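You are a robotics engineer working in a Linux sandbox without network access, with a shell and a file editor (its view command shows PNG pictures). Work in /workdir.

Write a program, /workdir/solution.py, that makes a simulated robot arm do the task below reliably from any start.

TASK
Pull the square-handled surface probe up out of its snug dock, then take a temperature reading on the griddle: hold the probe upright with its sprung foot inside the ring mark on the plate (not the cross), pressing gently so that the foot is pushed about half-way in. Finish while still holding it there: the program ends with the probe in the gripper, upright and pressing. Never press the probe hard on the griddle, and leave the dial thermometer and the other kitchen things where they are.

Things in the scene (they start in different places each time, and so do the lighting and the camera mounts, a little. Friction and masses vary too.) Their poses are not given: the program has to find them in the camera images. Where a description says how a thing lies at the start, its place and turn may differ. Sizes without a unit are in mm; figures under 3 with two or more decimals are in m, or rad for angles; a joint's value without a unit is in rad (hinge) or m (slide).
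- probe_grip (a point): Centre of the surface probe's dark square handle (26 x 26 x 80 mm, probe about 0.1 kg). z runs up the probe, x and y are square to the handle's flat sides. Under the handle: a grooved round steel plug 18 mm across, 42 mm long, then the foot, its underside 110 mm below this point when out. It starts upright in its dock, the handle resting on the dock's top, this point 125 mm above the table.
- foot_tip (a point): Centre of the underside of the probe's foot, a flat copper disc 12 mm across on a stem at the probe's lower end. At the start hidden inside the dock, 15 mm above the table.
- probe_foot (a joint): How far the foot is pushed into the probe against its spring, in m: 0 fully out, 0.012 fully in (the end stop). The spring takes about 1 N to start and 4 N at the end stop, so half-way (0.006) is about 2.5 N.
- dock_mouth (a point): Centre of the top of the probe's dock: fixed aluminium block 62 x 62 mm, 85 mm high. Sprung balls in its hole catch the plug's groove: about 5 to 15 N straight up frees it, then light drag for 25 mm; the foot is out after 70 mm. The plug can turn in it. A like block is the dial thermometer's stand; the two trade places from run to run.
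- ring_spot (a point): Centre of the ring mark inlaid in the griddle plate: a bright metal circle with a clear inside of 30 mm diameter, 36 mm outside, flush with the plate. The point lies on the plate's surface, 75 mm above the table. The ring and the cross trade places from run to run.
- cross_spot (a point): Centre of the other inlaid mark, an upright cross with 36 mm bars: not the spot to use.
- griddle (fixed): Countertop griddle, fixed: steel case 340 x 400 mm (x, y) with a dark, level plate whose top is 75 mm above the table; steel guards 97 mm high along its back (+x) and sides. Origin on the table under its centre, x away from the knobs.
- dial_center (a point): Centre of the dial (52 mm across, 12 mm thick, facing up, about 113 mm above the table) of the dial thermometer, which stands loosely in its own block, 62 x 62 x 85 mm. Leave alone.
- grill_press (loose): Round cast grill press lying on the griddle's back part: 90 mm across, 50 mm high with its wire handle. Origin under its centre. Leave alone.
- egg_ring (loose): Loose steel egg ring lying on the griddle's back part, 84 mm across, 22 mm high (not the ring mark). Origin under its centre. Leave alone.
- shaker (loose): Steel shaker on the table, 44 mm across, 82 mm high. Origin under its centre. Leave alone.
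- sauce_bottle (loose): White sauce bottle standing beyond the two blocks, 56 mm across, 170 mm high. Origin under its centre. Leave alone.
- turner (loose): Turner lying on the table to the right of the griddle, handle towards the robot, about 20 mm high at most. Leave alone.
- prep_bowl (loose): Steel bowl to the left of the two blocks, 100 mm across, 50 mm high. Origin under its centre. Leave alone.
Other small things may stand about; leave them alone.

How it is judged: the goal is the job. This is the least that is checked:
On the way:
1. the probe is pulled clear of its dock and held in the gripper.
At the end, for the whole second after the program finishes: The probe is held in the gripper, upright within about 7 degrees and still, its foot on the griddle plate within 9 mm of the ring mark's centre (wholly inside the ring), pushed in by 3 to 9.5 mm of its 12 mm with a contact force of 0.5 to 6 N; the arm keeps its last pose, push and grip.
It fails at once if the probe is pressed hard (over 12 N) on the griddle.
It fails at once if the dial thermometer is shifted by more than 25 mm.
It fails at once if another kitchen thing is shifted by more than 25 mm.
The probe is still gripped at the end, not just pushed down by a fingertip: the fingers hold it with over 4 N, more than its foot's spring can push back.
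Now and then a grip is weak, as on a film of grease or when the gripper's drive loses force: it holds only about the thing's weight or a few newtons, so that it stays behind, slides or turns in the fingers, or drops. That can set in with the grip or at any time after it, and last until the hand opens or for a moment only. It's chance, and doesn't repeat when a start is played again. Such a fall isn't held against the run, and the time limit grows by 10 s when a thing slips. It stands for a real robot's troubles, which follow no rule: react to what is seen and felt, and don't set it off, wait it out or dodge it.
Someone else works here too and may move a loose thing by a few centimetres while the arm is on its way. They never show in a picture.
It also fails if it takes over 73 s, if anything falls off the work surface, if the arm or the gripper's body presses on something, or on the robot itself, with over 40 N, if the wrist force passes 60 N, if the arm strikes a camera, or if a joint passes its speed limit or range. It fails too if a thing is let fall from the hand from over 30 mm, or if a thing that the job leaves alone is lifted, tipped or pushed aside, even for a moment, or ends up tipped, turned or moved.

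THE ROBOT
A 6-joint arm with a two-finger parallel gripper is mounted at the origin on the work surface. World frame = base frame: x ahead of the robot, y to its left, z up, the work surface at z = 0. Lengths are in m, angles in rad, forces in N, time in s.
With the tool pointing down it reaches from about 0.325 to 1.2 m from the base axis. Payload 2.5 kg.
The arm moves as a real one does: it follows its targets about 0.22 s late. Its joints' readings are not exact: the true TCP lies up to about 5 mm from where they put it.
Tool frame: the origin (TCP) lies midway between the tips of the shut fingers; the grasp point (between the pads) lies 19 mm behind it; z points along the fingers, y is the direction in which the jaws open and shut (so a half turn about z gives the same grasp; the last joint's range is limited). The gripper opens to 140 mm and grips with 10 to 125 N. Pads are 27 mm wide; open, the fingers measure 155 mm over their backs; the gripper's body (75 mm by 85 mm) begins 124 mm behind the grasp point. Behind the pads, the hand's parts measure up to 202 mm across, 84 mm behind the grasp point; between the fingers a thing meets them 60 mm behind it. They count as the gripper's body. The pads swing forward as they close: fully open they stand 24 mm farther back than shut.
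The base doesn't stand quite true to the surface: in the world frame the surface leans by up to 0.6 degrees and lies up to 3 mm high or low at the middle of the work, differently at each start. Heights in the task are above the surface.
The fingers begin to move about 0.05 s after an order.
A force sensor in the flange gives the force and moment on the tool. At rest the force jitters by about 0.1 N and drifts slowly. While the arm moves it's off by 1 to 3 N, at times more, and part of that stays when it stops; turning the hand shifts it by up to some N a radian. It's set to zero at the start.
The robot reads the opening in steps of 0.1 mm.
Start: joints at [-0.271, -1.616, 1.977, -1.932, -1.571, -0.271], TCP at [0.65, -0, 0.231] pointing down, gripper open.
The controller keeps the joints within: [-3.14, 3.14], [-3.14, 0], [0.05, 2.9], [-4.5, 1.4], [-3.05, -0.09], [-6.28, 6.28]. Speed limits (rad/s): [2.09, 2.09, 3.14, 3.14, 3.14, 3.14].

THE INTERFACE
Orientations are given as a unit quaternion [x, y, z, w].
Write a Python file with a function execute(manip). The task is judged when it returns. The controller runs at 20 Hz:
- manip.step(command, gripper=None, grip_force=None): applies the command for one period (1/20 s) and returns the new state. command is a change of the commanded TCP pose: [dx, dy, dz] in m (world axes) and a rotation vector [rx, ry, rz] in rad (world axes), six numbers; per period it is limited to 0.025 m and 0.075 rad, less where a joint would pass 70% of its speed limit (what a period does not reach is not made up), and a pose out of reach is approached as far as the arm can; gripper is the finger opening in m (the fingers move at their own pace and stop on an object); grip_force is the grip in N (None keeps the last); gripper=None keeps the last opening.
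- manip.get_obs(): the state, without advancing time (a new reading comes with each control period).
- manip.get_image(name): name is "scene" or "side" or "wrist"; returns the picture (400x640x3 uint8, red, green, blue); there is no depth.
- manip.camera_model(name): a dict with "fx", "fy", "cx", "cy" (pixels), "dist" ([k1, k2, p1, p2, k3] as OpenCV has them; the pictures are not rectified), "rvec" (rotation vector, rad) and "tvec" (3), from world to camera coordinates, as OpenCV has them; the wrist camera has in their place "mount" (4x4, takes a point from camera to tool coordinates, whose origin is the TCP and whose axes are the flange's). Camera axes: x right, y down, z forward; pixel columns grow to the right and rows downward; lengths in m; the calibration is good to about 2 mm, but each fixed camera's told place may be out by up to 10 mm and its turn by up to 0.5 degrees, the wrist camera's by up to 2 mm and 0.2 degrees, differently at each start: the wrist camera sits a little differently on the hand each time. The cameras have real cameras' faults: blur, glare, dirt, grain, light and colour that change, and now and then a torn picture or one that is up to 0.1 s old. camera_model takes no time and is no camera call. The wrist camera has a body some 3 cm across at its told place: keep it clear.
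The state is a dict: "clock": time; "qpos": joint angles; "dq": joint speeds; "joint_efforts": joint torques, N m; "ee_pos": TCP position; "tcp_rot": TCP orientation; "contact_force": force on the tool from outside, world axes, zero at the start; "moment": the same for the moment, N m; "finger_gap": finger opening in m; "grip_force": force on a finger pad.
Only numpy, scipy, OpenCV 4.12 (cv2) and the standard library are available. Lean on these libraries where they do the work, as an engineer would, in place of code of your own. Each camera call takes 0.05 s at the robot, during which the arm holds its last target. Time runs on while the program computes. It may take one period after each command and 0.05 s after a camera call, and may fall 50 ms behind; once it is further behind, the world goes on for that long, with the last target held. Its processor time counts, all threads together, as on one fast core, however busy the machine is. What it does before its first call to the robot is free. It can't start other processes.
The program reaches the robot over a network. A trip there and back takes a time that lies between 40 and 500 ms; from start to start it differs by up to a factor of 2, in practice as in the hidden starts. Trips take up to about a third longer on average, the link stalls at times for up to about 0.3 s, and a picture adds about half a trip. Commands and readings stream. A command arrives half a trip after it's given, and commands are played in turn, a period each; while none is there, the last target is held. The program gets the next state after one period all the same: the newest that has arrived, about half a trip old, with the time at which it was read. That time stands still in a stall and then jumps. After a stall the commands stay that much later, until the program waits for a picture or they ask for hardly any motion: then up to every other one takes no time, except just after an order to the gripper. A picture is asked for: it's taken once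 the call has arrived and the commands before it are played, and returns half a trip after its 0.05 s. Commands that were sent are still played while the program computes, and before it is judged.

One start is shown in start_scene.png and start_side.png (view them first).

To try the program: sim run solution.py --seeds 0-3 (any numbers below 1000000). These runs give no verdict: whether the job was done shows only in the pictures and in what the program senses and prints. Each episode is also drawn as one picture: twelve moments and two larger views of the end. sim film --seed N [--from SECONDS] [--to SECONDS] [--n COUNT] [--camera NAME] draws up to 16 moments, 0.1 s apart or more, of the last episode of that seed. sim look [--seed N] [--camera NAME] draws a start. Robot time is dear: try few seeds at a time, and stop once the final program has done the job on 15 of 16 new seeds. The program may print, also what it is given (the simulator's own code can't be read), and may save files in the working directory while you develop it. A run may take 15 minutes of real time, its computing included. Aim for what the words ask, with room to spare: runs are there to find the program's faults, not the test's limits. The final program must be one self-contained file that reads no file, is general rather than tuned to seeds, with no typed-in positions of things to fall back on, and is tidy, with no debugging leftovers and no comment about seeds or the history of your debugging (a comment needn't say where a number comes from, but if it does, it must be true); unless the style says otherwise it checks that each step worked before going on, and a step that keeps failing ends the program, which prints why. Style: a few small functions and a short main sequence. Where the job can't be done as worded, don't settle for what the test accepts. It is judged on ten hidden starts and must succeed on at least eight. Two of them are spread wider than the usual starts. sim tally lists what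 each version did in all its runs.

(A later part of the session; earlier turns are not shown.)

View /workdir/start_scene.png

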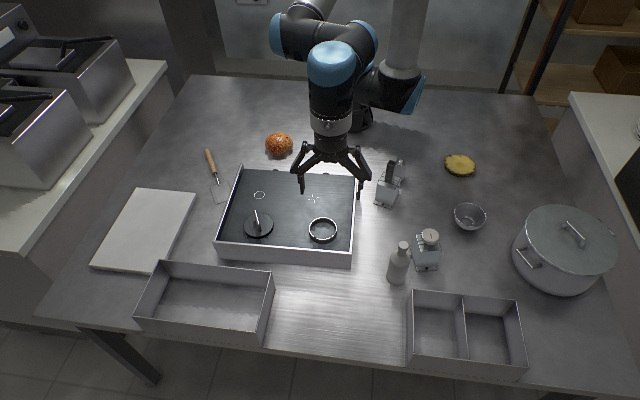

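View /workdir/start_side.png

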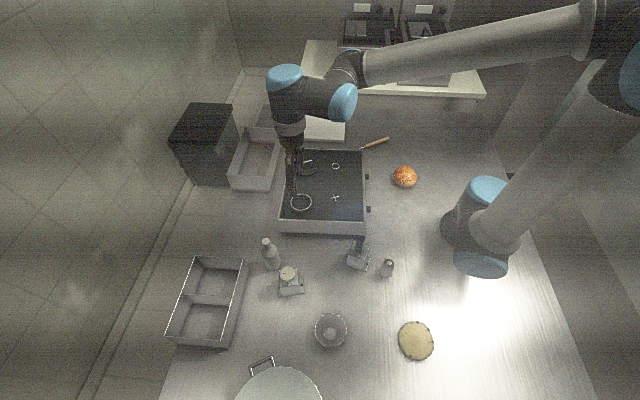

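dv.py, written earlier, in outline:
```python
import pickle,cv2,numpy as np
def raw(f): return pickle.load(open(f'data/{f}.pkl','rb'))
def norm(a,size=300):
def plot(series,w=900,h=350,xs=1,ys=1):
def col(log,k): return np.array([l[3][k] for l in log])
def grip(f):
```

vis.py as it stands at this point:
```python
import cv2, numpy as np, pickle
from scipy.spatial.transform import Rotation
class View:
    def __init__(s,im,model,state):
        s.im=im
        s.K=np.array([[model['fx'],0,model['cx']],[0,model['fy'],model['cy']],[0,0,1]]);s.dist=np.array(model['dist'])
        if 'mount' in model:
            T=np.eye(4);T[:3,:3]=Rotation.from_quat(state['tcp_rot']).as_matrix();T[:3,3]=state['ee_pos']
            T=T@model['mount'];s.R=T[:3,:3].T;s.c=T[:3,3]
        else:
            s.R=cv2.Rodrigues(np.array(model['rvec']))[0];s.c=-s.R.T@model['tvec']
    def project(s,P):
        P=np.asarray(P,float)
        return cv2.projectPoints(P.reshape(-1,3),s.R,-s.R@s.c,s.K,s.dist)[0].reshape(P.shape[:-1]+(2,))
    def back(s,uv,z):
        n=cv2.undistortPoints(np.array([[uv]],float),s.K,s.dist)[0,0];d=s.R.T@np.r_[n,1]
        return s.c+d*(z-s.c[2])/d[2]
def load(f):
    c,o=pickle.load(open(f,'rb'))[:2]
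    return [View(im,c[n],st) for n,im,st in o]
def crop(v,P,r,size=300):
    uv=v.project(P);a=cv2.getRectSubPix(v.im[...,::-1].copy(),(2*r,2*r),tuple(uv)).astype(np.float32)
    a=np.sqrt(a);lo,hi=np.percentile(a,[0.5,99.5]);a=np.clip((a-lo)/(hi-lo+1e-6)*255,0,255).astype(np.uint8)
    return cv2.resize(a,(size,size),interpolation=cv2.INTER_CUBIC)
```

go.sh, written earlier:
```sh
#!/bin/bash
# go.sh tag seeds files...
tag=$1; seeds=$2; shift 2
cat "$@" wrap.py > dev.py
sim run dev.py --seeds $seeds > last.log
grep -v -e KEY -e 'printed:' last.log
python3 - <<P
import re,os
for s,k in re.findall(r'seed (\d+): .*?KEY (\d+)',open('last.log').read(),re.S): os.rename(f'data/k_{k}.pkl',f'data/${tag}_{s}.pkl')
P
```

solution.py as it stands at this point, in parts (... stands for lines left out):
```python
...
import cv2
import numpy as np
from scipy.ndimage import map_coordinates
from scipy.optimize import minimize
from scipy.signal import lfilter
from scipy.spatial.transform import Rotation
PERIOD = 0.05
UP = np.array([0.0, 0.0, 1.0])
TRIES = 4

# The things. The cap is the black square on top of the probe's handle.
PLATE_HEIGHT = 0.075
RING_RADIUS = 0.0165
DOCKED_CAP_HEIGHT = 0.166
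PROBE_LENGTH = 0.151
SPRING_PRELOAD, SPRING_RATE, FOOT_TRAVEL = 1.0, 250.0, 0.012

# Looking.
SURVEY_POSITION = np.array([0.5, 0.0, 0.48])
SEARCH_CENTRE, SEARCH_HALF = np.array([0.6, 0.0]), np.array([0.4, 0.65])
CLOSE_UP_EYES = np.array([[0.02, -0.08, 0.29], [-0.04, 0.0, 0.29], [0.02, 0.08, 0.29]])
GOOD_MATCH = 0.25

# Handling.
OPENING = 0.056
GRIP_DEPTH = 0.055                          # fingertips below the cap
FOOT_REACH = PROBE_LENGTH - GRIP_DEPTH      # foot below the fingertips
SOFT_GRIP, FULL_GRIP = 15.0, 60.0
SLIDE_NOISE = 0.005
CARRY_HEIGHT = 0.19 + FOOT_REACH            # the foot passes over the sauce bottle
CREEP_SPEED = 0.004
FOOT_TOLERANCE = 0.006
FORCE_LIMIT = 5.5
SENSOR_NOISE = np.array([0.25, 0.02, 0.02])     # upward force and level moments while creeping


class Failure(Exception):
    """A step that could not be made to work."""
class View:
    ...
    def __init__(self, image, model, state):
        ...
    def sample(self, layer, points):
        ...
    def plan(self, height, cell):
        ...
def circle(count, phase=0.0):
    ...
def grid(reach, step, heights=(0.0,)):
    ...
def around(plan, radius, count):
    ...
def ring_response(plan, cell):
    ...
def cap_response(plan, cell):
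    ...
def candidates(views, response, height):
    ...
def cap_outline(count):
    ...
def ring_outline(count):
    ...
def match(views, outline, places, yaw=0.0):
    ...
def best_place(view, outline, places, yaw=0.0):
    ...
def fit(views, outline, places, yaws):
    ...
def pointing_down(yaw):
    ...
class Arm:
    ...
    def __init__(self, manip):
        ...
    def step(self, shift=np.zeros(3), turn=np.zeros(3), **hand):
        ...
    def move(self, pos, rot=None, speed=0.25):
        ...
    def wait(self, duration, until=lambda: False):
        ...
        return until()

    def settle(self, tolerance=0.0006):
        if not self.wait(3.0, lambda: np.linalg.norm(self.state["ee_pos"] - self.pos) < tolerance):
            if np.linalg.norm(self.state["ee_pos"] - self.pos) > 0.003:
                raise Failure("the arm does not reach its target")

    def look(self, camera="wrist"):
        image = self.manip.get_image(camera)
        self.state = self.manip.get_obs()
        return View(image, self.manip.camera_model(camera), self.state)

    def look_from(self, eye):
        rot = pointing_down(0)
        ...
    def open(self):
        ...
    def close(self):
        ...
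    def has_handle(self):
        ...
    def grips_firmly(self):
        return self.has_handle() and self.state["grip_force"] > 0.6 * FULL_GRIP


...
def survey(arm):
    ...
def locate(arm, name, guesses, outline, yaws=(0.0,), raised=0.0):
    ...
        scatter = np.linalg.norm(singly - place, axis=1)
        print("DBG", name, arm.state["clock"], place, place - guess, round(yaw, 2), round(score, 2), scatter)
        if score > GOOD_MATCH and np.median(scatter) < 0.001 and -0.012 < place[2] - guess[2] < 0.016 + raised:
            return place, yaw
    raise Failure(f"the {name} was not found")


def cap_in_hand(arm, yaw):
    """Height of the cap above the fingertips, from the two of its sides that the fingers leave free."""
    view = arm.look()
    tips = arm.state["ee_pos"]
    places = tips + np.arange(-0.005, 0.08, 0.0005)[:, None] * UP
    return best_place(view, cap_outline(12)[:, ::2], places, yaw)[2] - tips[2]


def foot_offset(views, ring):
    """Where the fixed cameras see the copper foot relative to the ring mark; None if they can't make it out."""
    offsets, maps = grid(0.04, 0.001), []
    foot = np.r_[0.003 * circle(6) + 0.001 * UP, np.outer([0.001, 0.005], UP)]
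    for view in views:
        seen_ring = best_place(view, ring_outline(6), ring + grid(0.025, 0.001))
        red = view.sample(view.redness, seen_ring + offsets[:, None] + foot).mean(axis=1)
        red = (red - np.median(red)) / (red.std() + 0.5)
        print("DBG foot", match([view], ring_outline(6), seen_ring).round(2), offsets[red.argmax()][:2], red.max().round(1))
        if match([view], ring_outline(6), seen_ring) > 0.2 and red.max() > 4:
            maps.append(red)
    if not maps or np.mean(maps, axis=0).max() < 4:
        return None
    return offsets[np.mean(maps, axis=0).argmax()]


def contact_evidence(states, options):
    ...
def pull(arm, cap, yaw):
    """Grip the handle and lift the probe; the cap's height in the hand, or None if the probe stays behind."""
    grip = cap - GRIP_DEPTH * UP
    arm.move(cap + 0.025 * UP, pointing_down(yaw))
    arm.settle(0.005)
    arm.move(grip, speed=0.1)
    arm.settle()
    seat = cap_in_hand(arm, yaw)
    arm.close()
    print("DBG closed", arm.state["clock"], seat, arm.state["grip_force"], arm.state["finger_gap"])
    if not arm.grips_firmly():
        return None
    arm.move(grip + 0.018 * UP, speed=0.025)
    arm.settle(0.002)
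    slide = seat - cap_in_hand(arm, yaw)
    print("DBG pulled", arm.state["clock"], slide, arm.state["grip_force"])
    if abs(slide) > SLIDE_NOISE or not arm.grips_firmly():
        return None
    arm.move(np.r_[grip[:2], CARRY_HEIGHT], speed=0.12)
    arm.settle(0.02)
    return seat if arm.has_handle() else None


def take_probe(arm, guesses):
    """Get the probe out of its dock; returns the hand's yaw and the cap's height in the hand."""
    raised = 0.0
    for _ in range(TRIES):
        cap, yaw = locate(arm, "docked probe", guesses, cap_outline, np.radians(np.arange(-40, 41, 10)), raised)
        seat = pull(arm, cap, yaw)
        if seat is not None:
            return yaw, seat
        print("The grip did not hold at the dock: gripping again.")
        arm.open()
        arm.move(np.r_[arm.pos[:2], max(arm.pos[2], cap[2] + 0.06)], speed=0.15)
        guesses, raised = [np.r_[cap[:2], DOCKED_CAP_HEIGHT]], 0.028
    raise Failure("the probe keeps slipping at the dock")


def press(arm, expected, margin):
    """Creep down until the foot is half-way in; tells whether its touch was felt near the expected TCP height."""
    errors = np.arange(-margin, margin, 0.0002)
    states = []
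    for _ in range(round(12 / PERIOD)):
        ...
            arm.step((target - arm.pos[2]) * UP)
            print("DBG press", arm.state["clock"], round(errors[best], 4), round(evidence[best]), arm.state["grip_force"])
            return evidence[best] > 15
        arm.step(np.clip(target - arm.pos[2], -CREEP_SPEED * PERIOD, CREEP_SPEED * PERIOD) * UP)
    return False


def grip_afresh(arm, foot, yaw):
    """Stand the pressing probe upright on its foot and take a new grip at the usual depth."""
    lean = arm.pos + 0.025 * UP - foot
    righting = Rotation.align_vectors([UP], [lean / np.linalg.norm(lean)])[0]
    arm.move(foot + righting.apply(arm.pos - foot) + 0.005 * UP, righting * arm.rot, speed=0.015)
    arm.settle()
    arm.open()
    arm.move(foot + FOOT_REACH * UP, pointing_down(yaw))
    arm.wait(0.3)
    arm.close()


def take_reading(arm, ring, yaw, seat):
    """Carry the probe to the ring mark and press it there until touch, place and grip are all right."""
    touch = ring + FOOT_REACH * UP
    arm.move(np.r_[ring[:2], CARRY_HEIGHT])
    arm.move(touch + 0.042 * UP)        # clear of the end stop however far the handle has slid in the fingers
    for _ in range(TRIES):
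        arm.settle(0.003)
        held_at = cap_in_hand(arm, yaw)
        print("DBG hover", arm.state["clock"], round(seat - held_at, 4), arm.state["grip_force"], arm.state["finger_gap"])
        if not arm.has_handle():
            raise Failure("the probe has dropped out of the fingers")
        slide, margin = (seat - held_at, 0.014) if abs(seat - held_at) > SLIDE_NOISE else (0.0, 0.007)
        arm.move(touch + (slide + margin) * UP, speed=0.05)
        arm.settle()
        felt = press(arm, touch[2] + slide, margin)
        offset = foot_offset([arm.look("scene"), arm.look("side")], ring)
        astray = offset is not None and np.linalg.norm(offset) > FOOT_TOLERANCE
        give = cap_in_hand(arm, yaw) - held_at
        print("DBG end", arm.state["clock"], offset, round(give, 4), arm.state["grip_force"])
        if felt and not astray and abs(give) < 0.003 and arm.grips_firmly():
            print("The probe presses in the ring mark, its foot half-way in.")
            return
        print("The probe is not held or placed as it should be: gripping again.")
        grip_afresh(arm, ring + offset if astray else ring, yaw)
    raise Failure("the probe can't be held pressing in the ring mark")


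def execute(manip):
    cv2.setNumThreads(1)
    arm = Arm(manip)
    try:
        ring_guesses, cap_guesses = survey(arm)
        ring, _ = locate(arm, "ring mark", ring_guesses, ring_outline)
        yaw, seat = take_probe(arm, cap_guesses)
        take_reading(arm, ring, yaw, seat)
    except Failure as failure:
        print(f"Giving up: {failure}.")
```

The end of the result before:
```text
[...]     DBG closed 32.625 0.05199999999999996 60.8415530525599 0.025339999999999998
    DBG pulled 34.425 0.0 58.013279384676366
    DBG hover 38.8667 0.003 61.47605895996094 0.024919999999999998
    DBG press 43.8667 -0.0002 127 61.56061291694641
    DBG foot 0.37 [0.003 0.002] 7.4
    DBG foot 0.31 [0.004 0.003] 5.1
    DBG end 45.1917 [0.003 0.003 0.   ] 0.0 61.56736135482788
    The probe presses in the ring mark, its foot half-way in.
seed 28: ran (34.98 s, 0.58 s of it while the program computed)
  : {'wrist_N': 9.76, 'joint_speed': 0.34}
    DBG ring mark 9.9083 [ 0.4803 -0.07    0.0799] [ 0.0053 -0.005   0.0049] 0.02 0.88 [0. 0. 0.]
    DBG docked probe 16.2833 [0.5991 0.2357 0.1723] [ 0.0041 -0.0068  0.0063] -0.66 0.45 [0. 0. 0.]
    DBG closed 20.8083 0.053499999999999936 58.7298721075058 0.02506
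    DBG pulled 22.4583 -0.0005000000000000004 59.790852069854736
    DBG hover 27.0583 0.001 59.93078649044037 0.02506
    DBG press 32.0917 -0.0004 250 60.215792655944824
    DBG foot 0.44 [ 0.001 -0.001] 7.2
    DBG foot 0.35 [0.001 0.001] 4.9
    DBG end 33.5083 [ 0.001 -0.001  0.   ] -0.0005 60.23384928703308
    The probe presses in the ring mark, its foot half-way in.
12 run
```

```bash
cd /workdir; python3 - <<'E'
from dv import *
for s in(18,23,27):
    c,o,log=raw(f'e_{s}');print(s,[(round(x['clock'],2),round(x['grip_force'],1),round(x['ee_pos'][2]*1e3),round(float(x['contact_force'][2]),1)) for _,_,_,x in log[::2] if o[9][2]['clock']<x['clock']<o[10][2]['clock']+.5 and x['finger_gap']<.03])
r=[]
for s,idx in((20,(9,10,11,14,15)),(27,(9,10,14,15,16))):
    c,o,log=raw(f'e_{s}');r.append(np.hstack([norm(np.sqrt(o[i][1][170:340,270:440,::-1]),380) for i in idx]))
r.append(np.hstack([norm(np.sqrt(o[i][1][20:220,x:x+200,::-1]),380) for i,x in((6,110),(8,320),(11,110),(12,215),(13,320))]))
cv2.imwrite('m.png',np.vstack(r))
E
```

View /workdir/m.png

```text
18 [(18.38, 13.0, 118, 5.8), (18.52, 17.4, 118, 1.6), (18.6, 59.5, 119, 2.1), (18.67, 23.7, 119, 0.3), (18.82, 3.2, 118, 1.1), (18.9, 3.2, 118, 0.6), (19.0, 3.2, 119, 0.5), (19.12, 3.0, 120, 0.2), (19.23, 2.8, 123, -1.0), (19.32, 2.6, 126, -0.3), (19.4, 2.8, 128, -0.2), (19.51, 3.1, 131, -0.8), (19.62, 3.1, 134, -0.7), (20.04, 3.2, 136, -0.5), (20.16, 3.2, 136, -0.5), (20.24, 3.2, 136, -0.5)]
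23 [(18.95, 16.4, 117, 0.2), (19.05, 16.5, 117, 0.7), (19.15, 59.4, 117, 1.7), (19.25, 45.2, 117, 0.5), (19.32, 34.4, 117, 1.0), (19.44, 33.7, 117, 0.8), (19.52, 33.7, 117, 0.3), (19.64, 33.5, 117, -1.5), (19.74, 33.4, 119, -2.9), (19.85, 31.0, 121, -2.6), (19.96, 28.0, 125, -1.9), (20.01, 26.6, 126, -2.6), (20.15, 32.8, 131, -3.0), (20.24, 32.8, 133, -3.3), (20.77, 32.8, 134, -2.5), (20.87, 32.8, 134, -2.3), (20.98, 32.8, 134, -2.5)]
27 [(19.67, 1.8, 118, 3.6), (19.8, 18.4, 118, 0.0), (19.84, 18.4, 118, -0.3), (20.0, 59.6, 118, 0.2), (20.08, 59.6, 118, 0.3), (20.21, 59.6, 118, 0.5), (20.3, 59.6, 118, 0.3), (20.39, 59.5, 118, -0.8), (20.48, 59.3, 118, -1.7), (20.6, 58.9, 119, -3.4), (20.68, 59.3, 121, -5.9), (20.77, 59.8, 124, -3.8), (20.9, 60.1, 128, -2.8), (20.99, 61.4, 131, -1.5), (21.1, 11.8, 133, -1.1), (21.58, 64.7, 135, -0.0), (21.68, 63.9, 136, -0.7), (21.83, 63.9, 136, -0.7), (21.93, 21.8, 136, -0.3)]
```

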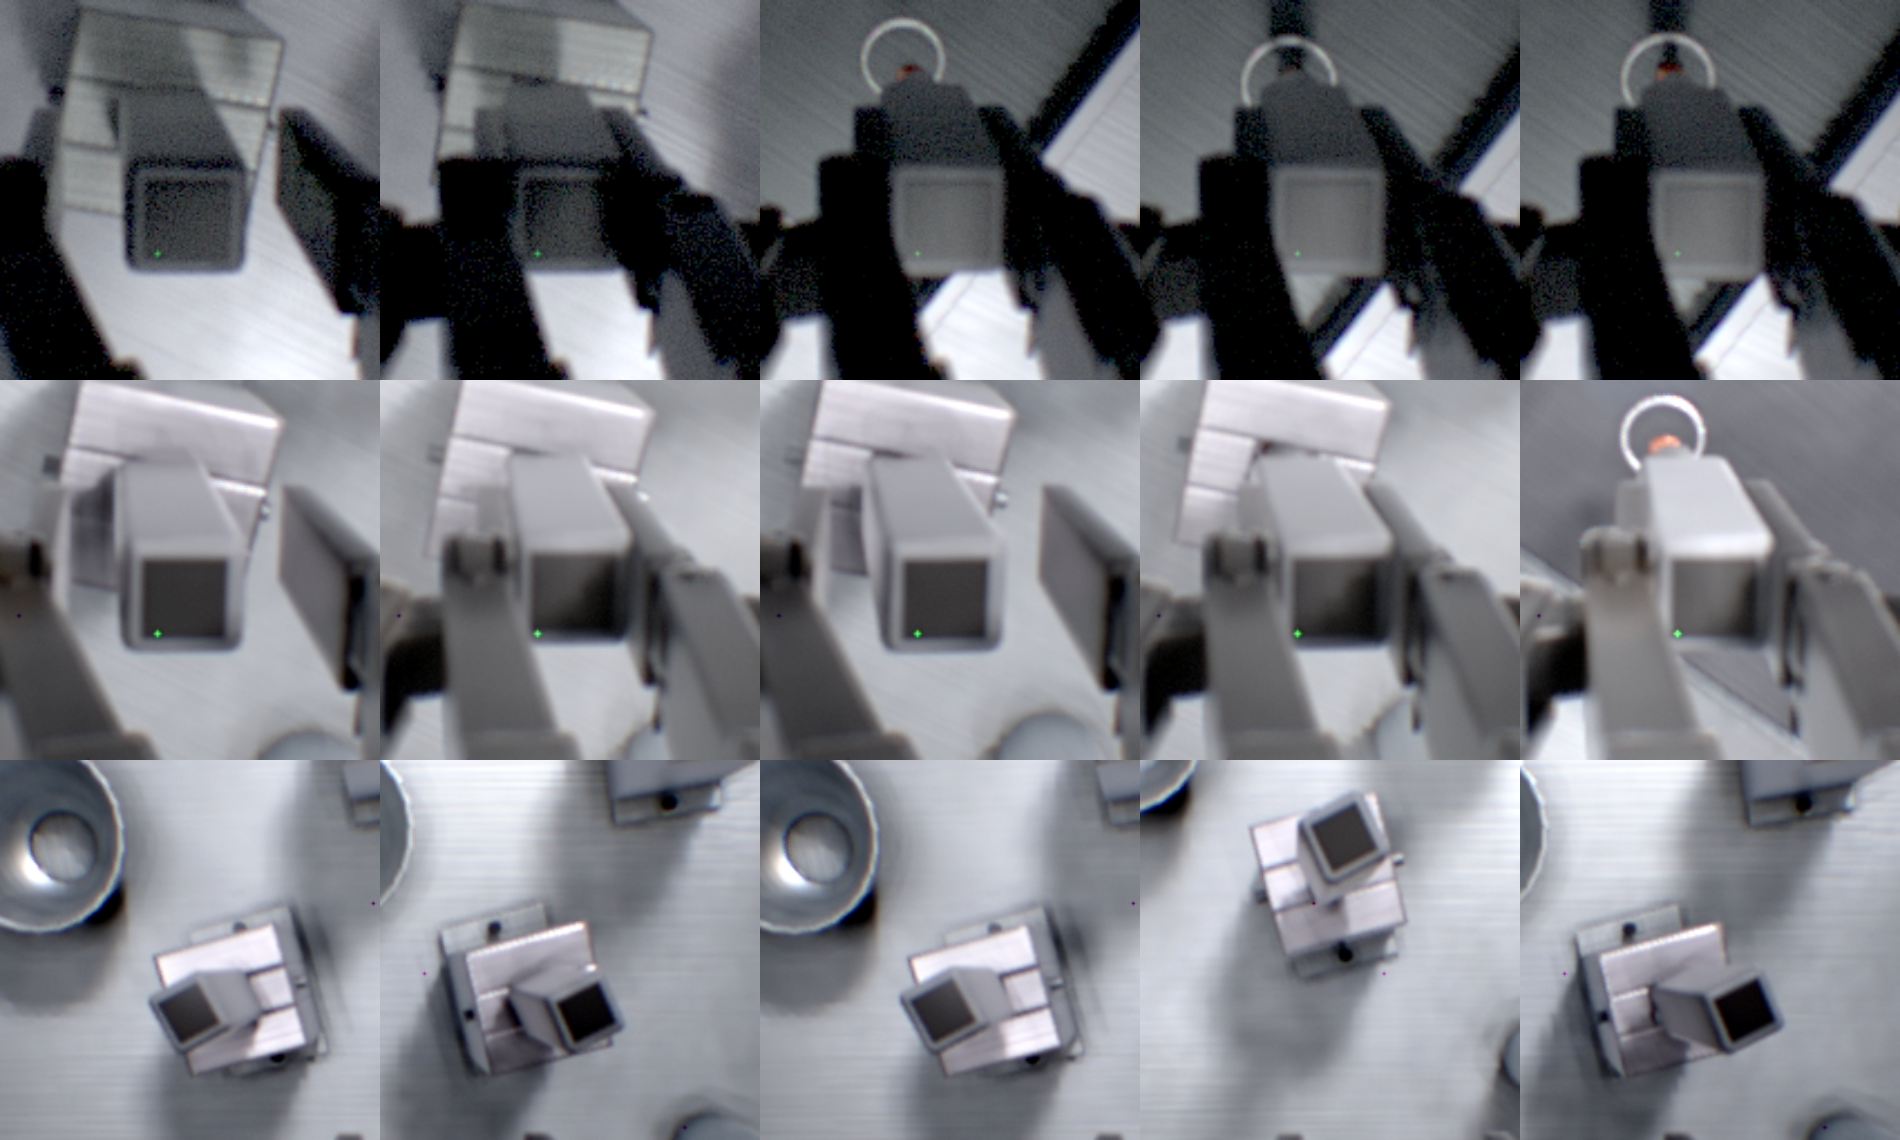

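```bash
cd /workdir; cat > t7.py <<'E'
from dv import *
from solution import *
import glob,itertools
D=[]
for f in sorted(glob.glob('data/[b-z]_*.pkl')):
    f=f[5:-4]
    if f[0] in 'tk':continue
    c,o,_=raw(f)
    for i,(n,im,s) in enumerate(o):
        if n=='wrist' and (.021<s['finger_gap']<.03 or s['ee_pos'][2]<.14):
            tr={('c_1',13):.028,('c_4',13):.027,('c_10',13):.009,('c_6',11):.005,('e_18',10):.018,('e_23',10):.017,('e_27',10):.003}.get((f,i),0)
            if f[0]=='c' and i==12: continue
            D.append((f,i,View(im,c['wrist'],dict(tcp_rot=[1,0,0,0],ee_pos=np.zeros(3))),.054-tr))
H=np.arange(-.005,.08,.0005)
def feats(v):
    pts=H[:,None,None,None,None]*UP+cap_outline(12);L=v.sample(v.brightness,pts);c=L[:,0]-L[:,1]
    c=c.reshape(len(H),4,2,12).mean(-1);return c/np.sqrt(np.abs(c)+.02)
F=np.array([feats(d[2]) for d in D]);T=np.array([d[3] for d in D]);print(len(D))
for wl,neg,wo in itertools.product((0,.5,1),(-1,0,.5,1),(.5,1)):
    w=np.array([1,wl,1,wl]);O=np.where(F[...,1]>0,F[...,1],-neg*F[...,1]);S=(F[...,0]+wo*O)@w/w.sum()/(1+wo)
    e=H[S.argmax(1)]-T;near=np.abs(H-T[:,None])<.005;mg=np.where(near,S,-9).max(1)-np.where(np.abs(H-T[:,None])>.006,S,-9).max(1)
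    print(wl,neg,wo,'sd',(e[abs(e)<.005].std()*1e3).round(1),'margins',np.sort(mg)[:5].round(2),[(d[0],d[1],round(x*1e3)) for d,x in zip(D,e) if abs(x)>=.005][:6])
E
python3 t7.py
```

```text
116
0 -1 0.5 sd 1.6 margins [-0.07 -0.04 -0.02 -0.02  0.02] [('b_5', 11, -9), ('b_5', 14, -8), ('d_13', 14, -6), ('e_20', 15, -47), ('e_27', 19, -5)]
0 -1 1 sd 1.5 margins [-0.09 -0.06 -0.06 -0.04 -0.04] [('b_5', 11, -9), ('b_5', 14, -7), ('d_13', 14, -6), ('e_20', 11, 14), ('e_20', 15, -48), ('e_22', 11, 17)]
0 0 0.5 sd 1.6 margins [-0.03 -0.02  0.02  0.03  0.03] [('b_5', 11, -9), ('d_13', 14, -6)]
0 0 1 sd 1.4 margins [-0.03 -0.02 -0.01  0.01  0.01] [('b_5', 11, -7), ('b_5', 14, -7), ('d_13', 14, -6), ('e_27', 16, -5), ('e_27', 19, -5)]
0 0.5 0.5 sd 1.6 margins [-0.02 -0.01  0.03  0.04  0.04] [('b_5', 11, -8), ('d_13', 14, -6)]
0 0.5 1 sd 1.4 margins [-0.02 -0.01  0.01  0.02  0.02] [('b_5', 11, -7), ('d_13', 14, -6), ('e_27', 16, -5), ('e_27', 19, -5)]
0 1 0.5 sd 1.6 margins [-0.02  0.01  0.04  0.04  0.06] [('d_13', 14, -6)]
0 1 1 sd 1.5 margins [-0.02 -0.01  0.    0.02  0.03] [('d_13', 14, -6), ('e_21', 11, 15)]
0.5 -1 0.5 sd 1.6 margins [-0.05 -0.04  0.    0.    0.01] [('d_13', 14, -6), ('e_20', 15, -47), ('e_20', 18, -59), ('e_27', 16, -5), ('e_27', 19, -5)]
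0.5 -1 1 sd 1.5 margins [-0.15 -0.08 -0.06 -0.05 -0.04] [('b_5', 11, -6), ('b_5', 14, -7), ('e_20', 11, -50), ('e_20', 14, -53), ('e_20', 15, -49), ('e_20', 18, -59)]
0.5 0 0.5 sd 1.6 margins [-0.    0.02  0.02  0.04  0.05] [('d_13', 14, -6)]
0.5 0 1 sd 1.5 margins [-0.02 -0.    0.    0.01  0.01] [('d_13', 14, -6), ('e_27', 16, 14), ('e_27', 19, -5)]
0.5 0.5 0.5 sd 1.6 margins [-0.    0.02  0.02  0.04  0.05] [('d_13', 14, -5)]
0.5 0.5 1 sd 1.5 margins [-0.01 -0.    0.01  0.03  0.04] [('d_13', 14, -6), ('e_27', 16, 14), ('e_27', 19, -5)]
0.5 1 0.5 sd 1.6 margins [-0.    0.03  0.03  0.04  0.05] [('d_13', 14, -5)]
0.5 1 1 sd 1.5 margins [-0.   -0.    0.01  0.04  0.05] [('d_13', 14, -6), ('e_27', 16, 15), ('e_27', 19, -5)]
1 -1 0.5 sd 1.6 margins [-0.11 -0.1  -0.1  -0.06 -0.05] [('e_20', 14, -53), ('e_20', 15, -59), ('e_20', 18, -59), ('e_27', 16, 12), ('e_27', 19, 12)]
1 -1 1 sd 1.5 margins [-0.19 -0.16 -0.12 -0.12 -0.09] [('b_5', 11, 19), ('b_5', 14, -7), ('d_11', 11, -50), ('e_20', 11, -50), ('e_20', 14, -53), ('e_20', 15, -59)]
1 0 0.5 sd 1.6 margins [-0.08 -0.04  0.02  0.02  0.03] [('e_27', 16, 14), ('e_27', 19, 14)]
1 0 1 sd 1.6 margins [-0.09 -0.05 -0.    0.01  0.02] [('e_20', 18, -59), ('e_27', 16, 14), ('e_27', 19, 14)]
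1 0.5 0.5 sd 1.6 margins [-0.08 -0.04  0.01  0.04  0.04] [('d_13', 14, -5), ('e_27', 16, 15), ('e_27', 19, 15)]
1 0.5 1 sd 1.6 margins [-0.09 -0.05  0.01  0.03  0.04] [('d_13', 14, -5), ('e_27', 16, 15), ('e_27', 19, 15)]
1 1 0.5 sd 1.6 margins [-0.08 -0.04  0.01  0.03  0.04] [('d_13', 14, -5), ('e_27', 16, 17), ('e_27', 19, 15)]
1 1 1 sd 1.6 margins [-0.09 -0.05  0.01  0.02  0.02] [('d_13', 14, -5), ('e_27', 16, 17), ('e_27', 19, 15)]
```

```bash
cd /workdir; cat > ed.py <<'E'
import re
s=open('solution.py').read()
def rep(name,new):
    global s
    m=re.search(r'^def '+name+r'\(.*?(?=\n\n\n)',s,re.S|re.M);s=s[:m.start()]+new.strip('\n')+s[m.end():];open('solution.py','w').write(s)
def sub(a,b):
    global s
    assert s.count(a)==1,a
    s=s.replace(a,b);open('solution.py','w').write(s)
E
python3 - <<'E'
from ed import *
rep('match','''
def contrasts(views, outline, places, yaw):
    """Contrast across each side of an outline at each place, compressed so that no strong edge dominates."""
    points = places[..., None, None, None, :] + outline @ Rotation.from_rotvec(yaw * UP).as_matrix().T
    levels = np.array([view.sample(view.brightness, points).mean(axis=-1) for view in views])
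    contrast = levels[..., 0, :] - levels[..., 1, :]
    return (contrast / np.sqrt(np.abs(contrast) + 0.02)).mean(axis=0)


def match(views, outline, places, yaw=0.0):
    return contrasts(views, outline, places, yaw).mean(axis=-1)
''')
rep('cap_in_hand','''
def cap_in_hand(arm, yaw, expected):
    """Height of the cap above the fingertips; where the picture is ambiguous, the one near the expected height."""
    view = arm.look()
    heights = np.arange(0.0, 0.08, 0.0005)
    cap, top = (contrasts([view], part, arm.state["ee_pos"] + np.outer(heights, UP), yaw)
                for part in np.split(cap_outline(12), 2, axis=2))
    sides = cap + np.abs(top) / 2                               # glare can turn the handle's top bright
    score = np.average(sides, axis=1, weights=[3, 1, 3, 1])     # the fingers lie against two of the sides
    return heights[np.argmax(score + 0.08 * (np.abs(heights - expected) < SLIDE_NOISE))]
''')
rep('pull','''
def rotation_between(start, end):
    return Rotation.align_vectors([end], [start])[0]


def pull(arm, cap, yaw, plug):
    """Grip the handle and lift the probe; the cap's height in the hand, or None if the probe stays behind.

    A probe that was left partly drawn leans about its plug: it is gripped along its axis and then righted.
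    """
    lean = rotation_between(UP, cap - plug)
    axis = lean.apply(UP)
    arm.move(cap + 0.025 * axis, lean * pointing_down(yaw))
    arm.settle(0.005)
    arm.move(cap - GRIP_DEPTH * axis, speed=0.1)
    arm.settle()
    seat = cap_in_hand(arm, GRIP_DEPTH)
    arm.close()
    print("DBG closed", arm.state["clock"], round(seat, 4), arm.state["grip_force"], arm.state["finger_gap"], lean.magnitude())
    if not arm.grips_firmly():
        return None
    test_height = max(plug[2] + PLUG_BELOW_CAP - GRIP_DEPTH + 0.018, arm.pos[2] + 0.008)
    arm.move(np.r_[plug[:2], test_height], pointing_down(yaw), speed=0.025)
    arm.settle(0.002)
    slide = seat - cap_in_hand(arm, seat)
    print("DBG pulled", arm.state["clock"], round(slide, 4), arm.state["grip_force"])
    if abs(slide) > SLIDE_NOISE or not arm.grips_firmly():
        return None
    arm.move(np.r_[plug[:2], CARRY_HEIGHT], speed=0.12)
    arm.settle(0.02)
    return seat if arm.has_handle() else None
''')
rep('take_probe','''
def take_probe(arm, guesses):
    """Get the probe out of its dock; returns the hand's yaw and the cap's height in the hand."""
    docked, yaw = locate(arm, "docked probe", guesses, cap_outline, HANDLE_YAWS)
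    cap = docked
    for _ in range(TRIES):
        seat = pull(arm, cap, yaw, docked - PLUG_BELOW_CAP * UP)
        if seat is not None:
            return yaw, seat
        print("The grip did not hold at the dock.")
        arm.open()
        arm.move(np.r_[arm.pos[:2], max(arm.pos[2], cap[2] + 0.06)], speed=0.15)
        cap, yaw = locate(arm, "slipped probe", [docked], cap_outline, [yaw - 0.2, yaw, yaw + 0.2], raised=0.04)
    raise Failure("the probe keeps slipping at the dock")
''')
rep('press','''
def press(arm, lowest):
    """Creep down until the foot is half-way in; tells whether its touch was felt above the lowest TCP height."""
    options = np.arange(lowest, arm.pos[2], 0.0002)
    doubt = np.square(np.linspace(-4, 4, len(options)))
    states = []
    for _ in range(round(20 / PERIOD)):
        if not states or arm.state["clock"] > states[-1]["clock"]:
            states.append(arm.state)
        if states[-1]["contact_force"][2] - states[0]["contact_force"][2] > FORCE_LIMIT or not arm.has_handle():
            arm.move(arm.state["ee_pos"] + FOOT_TRAVEL / 2 * UP)
            return False
        evidence = contact_evidence(states, options)
        best = np.argmax(evidence - doubt)
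        target = options[best] - FOOT_TRAVEL / 2
        if max(abs(arm.state["ee_pos"][2] - target), abs(arm.pos[2] - target)) < 0.001:
            arm.step((target - arm.pos[2]) * UP)
            print("DBG press", arm.state["clock"], round(options[best] - lowest, 4), round(evidence[best]), arm.state["grip_force"])
            return evidence[best] > 15
        arm.step(np.clip(target - arm.pos[2], -CREEP_SPEED * PERIOD, CREEP_SPEED * PERIOD) * UP)
    return False


def set_down(arm, ring, slide):
    """Lower the foot to just above the plate and press, with more room if the probe has moved in the fingers."""
    slide, margin = (max(slide, 0.0), 0.014) if abs(slide) > SLIDE_NOISE else (0.0, 0.007)
    touch = ring[2] + FOOT_REACH
    start, lowest = touch + slide + margin, touch - 0.007
    if not arm.grips_firmly():      # the probe may already stand on the plate: don't slide up off its handle
        start = min(start, arm.pos[2])
        lowest = max(lowest, start - 2 * margin)
    arm.move(np.r_[ring[:2], start], speed=0.05)
    arm.settle()
    return press(arm, lowest)
''')
rep('grip_afresh','''
def grip_afresh(arm, foot, yaw):
    """Stand the pressing probe upright on its flat foot, take a new grip at the usual depth and lift it a little."""
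    righting = rotation_between(arm.pos + GRIP_DEPTH / 2 * UP - foot, UP)
    arm.move(foot + righting.apply(arm.pos - foot) + 0.005 * UP, righting * arm.rot, speed=0.015)
    arm.settle()
    arm.open()
    arm.move(foot + FOOT_REACH * UP, pointing_down(yaw))
    arm.wait(0.3)
    arm.close()
    arm.move(arm.pos + 0.007 * UP)
''')
rep('take_reading','''
def take_reading(arm, ring, yaw, seat):
    """Carry the probe to the ring mark and press it there until touch, place and grip are all right."""
    swing = circle(1, yaw)[0]       # the foot moves this way if the probe turns between the pads
    arm.move(np.r_[ring[:2], CARRY_HEIGHT])
    arm.move(ring + (FOOT_REACH + HOVER) * UP)
    for _ in range(TRIES):
        arm.settle(0.003)
        held_at = cap_in_hand(arm, seat)
        print("DBG hover", arm.state["clock"], round(seat - held_at, 4), arm.state["grip_force"], arm.state["finger_gap"])
        if not arm.has_handle():
            raise Failure("the probe has dropped out of the fingers")
        felt = set_down(arm, ring, seat - held_at)
        miss = foot_offset([arm.look("scene"), arm.look("side")], ring) @ swing
        centred = abs(miss) < FOOT_TOLERANCE
        steady = abs(cap_in_hand(arm, held_at) - held_at) < 0.003
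        print("DBG end", arm.state["clock"], round(miss, 4), steady, arm.state["grip_force"])
        if felt and centred and steady and arm.grips_firmly():
            print("The probe presses in the ring mark, its foot half-way in.")
            return
        print("The probe is not held or placed as it should be.")
        grip_afresh(arm, ring if centred else ring + miss * swing, yaw)
    raise Failure("the probe can't be held pressing in the ring mark")
''')
sub('None if they can\'t make it out','zero if they can\'t make it out')
sub('''.max() < 4:
        return None''','''.max() < 3.3:
        print("The fixed cameras can't make out the foot: relying on the wrist camera's measurements.")
        return np.zeros(3)''')
sub('red.max() > 4','red.max() > 3.3')
sub('0.6 * FULL_GRIP','0.85 * FULL_GRIP')
sub('FOOT_TOLERANCE = 0.006','FOOT_TOLERANCE = 0.005')
sub('PROBE_LENGTH = 0.151\n','PROBE_LENGTH = 0.151\nPLUG_BELOW_CAP = 0.094                      # where the dock holds the plug\n')
sub('GOOD_MATCH =','HANDLE_YAWS = np.radians(np.arange(-40, 41, 10))\nGOOD_MATCH =')
sub('CREEP_SPEED = ','HOVER = 0.042                               # short of the end stop however far the handle has slid in the fingers\nCREEP_SPEED = ')
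sub('def cap_in_hand(arm, yaw, expected)','def cap_in_hand(arm, expected)')
sub('''    view = arm.look()
    heights = np.arange(0.0, 0.08, 0.0005)
    cap, top = (contrasts([view], part, arm.state["ee_pos"] + np.outer(heights, UP), yaw)
                for part in np.split(cap_outline(12), 2, axis=2))''','''    view = arm.look(hand_pose={"ee_pos": np.zeros(3), "tcp_rot": pointing_down(0).as_quat()})
    heights = np.arange(0.0, 0.08, 0.0005)
    cap, top = (contrasts([view], part, np.outer(heights, UP), 0.0) for part in np.split(cap_outline(12), 2, axis=2))''')
sub('''    def look(self, camera="wrist"):
''','''    def look(self, camera="wrist", hand_pose=None):
        """A view in the world frame, or in the frame in which the hand has the given pose."""
''')
sub('camera_model(camera), self.state)','camera_model(camera), hand_pose or self.state)')
E
sed -i '/^for wl,neg/,$d' t7.py; cat >> t7.py <<'E'
S=np.average(F[...,0]+abs(F[...,1])/2,axis=2,weights=[3,1,3,1])+.08*(abs(H-.054)<.005)
e=H[S.argmax(1)]-T;mg=np.where(np.abs(H-T[:,None])<.005,S,-9).max(1)-np.where(np.abs(H-T[:,None])>.006,S,-9).max(1)
print(np.sort(e)[[0,1,2,-2,-1]],np.sort(mg)[:6],[(d[0],d[1],round(x*1e3),round(m,2)) for d,x,m in zip(D,e,mg) if d[3]<.05])
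E
python3 t7.py
cat > inj.py <<'E'

# fault injection for testing the recovery paths
_pull,_press=pull,press
CNT={'pull':0,'press':0}
def mode(cap): 
    x=cap[0]
    return 'lean' if abs(x-.458)<.004 else 'tiltA' if abs(x-.4686)<.004 else 'tiltB' if abs(x-.599)<.004 else 'loose'
def pull(arm,cap,yaw,plug):
    CNT['pull']+=1
    if CNT['pull']>1: return _pull(arm,cap,yaw,plug)
    m=CNT['m']=mode(cap);print('MODE',m)
    if m=='lean':
        f=arm.grips_firmly;arm.grips_firmly=lambda:f() and arm.pos[2]<cap[2]-.045
        r=_pull(arm,cap,yaw,plug);del arm.grips_firmly;return r
    if m=='loose': return _pull(arm,cap,yaw,plug)
    slide,tilt=(.025,.1) if m=='tiltA' else (.010,-.1)
    T=Rotation.from_rotvec(Rotation.from_euler('z',yaw).apply([0,-tilt,0]))
    arm.move(cap+.025*UP,pointing_down(yaw));arm.move(cap+(slide-.03)*UP-T.apply(.025*UP),T*pointing_down(yaw),.1);arm.settle();arm.close()
    arm.move(arm.pos+.02*UP,speed=.025);arm.move(arm.pos+.16*UP,speed=.12);arm.move(arm.pos,pointing_down(yaw));return .054
def press(arm,lowest):
    CNT['press']+=1
    if CNT['press']==1 and CNT['m']=='loose': arm.step(gripper=.0268)
    return _press(arm,lowest)
E
./go.sh t 22,24,27,28 solution.py inj.py | cut -c1-150 | sed 's/peaks (.*limit)//'
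```

```text
116
[-0.0045 -0.004  -0.0035  0.004   0.004 ] [0.0702 0.1226 0.1268 0.1435 0.1649 0.1686] [('c_1', 13, -1, np.float64(0.37)), ('c_10', 13, 0, np.float64(0.27)), ('c_4', 13, 0, np.float64(0.29)), ('c_6', 11, 0, np.float64(0.27)), ('e_18', 10, 1, np.float64(0.18)), ('e_23', 10, 1, np.float64(0.2))]
seed 22: ran (43.81 s, 0.62 s of it while the program computed)
  : {'wrist_N': 8.7, 'joint_speed': 0.41}
    DBG ring mark 10.075 [ 0.4497 -0.121   0.0763] [ 0.0047 -0.001   0.0013] 0.04 1.24 [0. 0. 0.]
    DBG docked probe 16.2167 [0.4686 0.3238 0.1654] [ 0.0011 -0.0012 -0.0006] 0.01 0.75 [0. 0. 0.]
    MODE tiltA
    DBG hover 25.0 0.0255 59.66735243797302 0.023799999999999998
    DBG press 31.4917 0.031 201 59.821404218673706
    DBG foot 0.39 [-0.013  0.001] 6.3
    DBG foot 0.25 [-0.014 -0.002] 5.7
    DBG end 32.8 -0.014 True 59.836628437042236
    The probe is not held or placed as it should be.
    DBG hover 36.6583 -0.0005 63.86976957321167 0.024919999999999998
    DBG press 41.0917 0.0078 170 64.07486200332642
    DBG foot 0.37 [0.001 0.001] 6.3
    DBG foot 0.27 [0.    0.001] 5.7
    DBG end 42.3917 0.001 True 64.0901505947113
    The probe presses in the ring mark, its foot half-way in.
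seed 24: ran (42.05 s, 0.67 s of it while the program computed)
  : {'wrist_N': 9.2, 'joint_speed': 0.38}
    DBG ring mark 9.3 [ 0.4664 -0.0868  0.0774] [-0.0011  0.0032  0.0024] 0.03 1.07 [0. 0. 0.]
    DBG docked probe 14.775 [0.4745 0.2411 0.1702] [-0.003   0.0061  0.0042] 0.76 0.42 [0.0005 0.     0.0005]
    MODE loose
    DBG closed 18.9417 0.0535 58.78713011741638 0.02506 0.0
    DBG pulled 20.4917 0.002 59.78709697723389
    DBG hover 24.9 0.003 59.8945677280426 0.024919999999999998
    DBG press 31.5 0.0018 -50 0.0
    DBG foot 0.41 [0.002 0.002] 6.8
    DBG foot 0.35 [0.001 0.002] 4.9
    DBG end 32.625 0.0028 False 0.0
    The probe is not held or placed as it should be.
    DBG hover 35.8167 0.001 63.84912371635437 0.024919999999999998
    DBG press 39.5667 0.0072 243 64.11448359489441
    DBG foot 0.41 [0.002 0.002] 6.8
    DBG foot 0.34 [0.001 0.003] 4.8
    DBG end 40.625 0.0035 True 64.12903904914856
    The probe presses in the ring mark, its foot half-way in.
seed 27: ran (46.04 s, 1.01 s of it while the program computed)
  : {'wrist_N': 7.93, 'joint_speed': 0.39}
    DBG ring mark 9.8333 [0.4983 0.0267 0.08  ] [-0.0017 -0.0033  0.005 ] -0.03 0.82 [0. 0. 0.]
    DBG docked probe 15.7333 [0.4582 0.342  0.1725] [ 0.0007 -0.003   0.0065] 0.48 0.48 [0. 0. 0.]
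    MODE lean
    DBG closed 19.8167 0.0515 59.67750549316406 0.02506 0.0
    DBG pulled 21.475 -0.003 60.259222984313965
    The grip did not hold at the dock.
    DBG slipped probe 28.0833 [0.4611 0.3385 0.191 ] [ 0.0029 -0.0035  0.0185] 0.47 0.47 [0. 0. 0.]
    DBG closed 32.3583 0.052 62.92181968688965 0.024919999999999998 0.04051393076648259
    DBG pulled 33.675 -0.002 62.698105573654175
    DBG hover 38.2667 0.0005 63.212867975234985 0.024919999999999998
    DBG press 43.2667 0.0068 194 63.29038739204407
    DBG foot 0.37 [0.004 0.001] 7.3
    DBG foot 0.32 [0.004 0.   ] 4.8
    DBG end 44.5583 0.004 True 63.29936742782593
    The probe presses in the ring mark, its foot half-way in.
seed 28: ran (44.88 s, 0.65 s of it while the program computed)
  : {'wrist_N': 9.84, 'joint_speed': 0.34}
    DBG ring mark 9.9667 [ 0.4803 -0.07    0.0799] [ 0.0053 -0.005   0.0049] 0.02 0.88 [0. 0. 0.]
    DBG docked probe 16.3 [0.5991 0.2357 0.1723] [ 0.0041 -0.0068  0.0063] -0.66 0.45 [0. 0. 0.]
    MODE tiltB
    DBG hover 25.1167 0.0075 59.96417820453644 0.024499999999999997
    DBG press 32.1667 0.0134 228 60.2933406829834
    DBG foot 0.32 [ 0.011 -0.01 ] 7.4
    DBG foot 0.35 [ 0.01  -0.006] 4.6
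    DBG end 33.625 0.0142 True 60.29302954673767
    The probe is not held or placed as it should be.
    DBG hover 37.6333 -0.001 63.8485050201416 0.024919999999999998
    DBG press 41.9583 0.008 223 64.09356236457825
    DBG foot 0.44 [0. 0.] 7.3
    DBG foot 0.35 [0. 0.] 4.5
    DBG end 43.375 0.0 True 64.10713076591492
    The probe presses in the ring mark, its foot half-way in.
4 run
```

```bash
cd /workdir; python3 - <<'E'
from dv import *
import vis,re
from solution import *
rings=[np.array(x.split(),float) for x in re.findall(r'ring mark [\d.]+ \[(.*?)\]',open('last.log').read())]
cols=[]
for s,r in zip((22,24,27,28),rings):
    c,o,_=raw(f't_{s}');V=vis.load(f'data/t_{s}.pkl');col_=[]
    for i in(-4,-1,-3,-2):
        st=o[i][2];foot=st['ee_pos']-FOOT_REACH*UP;foot[2]=max(foot[2],r[2])
        R=32 if o[i][0]=='wrist' else 12
        im=vis.crop(V[i],foot,R,400);u0=V[i].project(foot)
        for P in(r+circle(24)*.0165,foot+circle(16)*.006):
            for u in (V[i].project(P)-u0)*200/R+199.5: cv2.circle(im,tuple(u.round().astype(int)),1,(0,255,0),-1)
        col_.append(im)
    cols.append(np.hstack(col_))
cv2.imwrite('m.png',np.vstack(cols))
E
```

View /workdir/m.png

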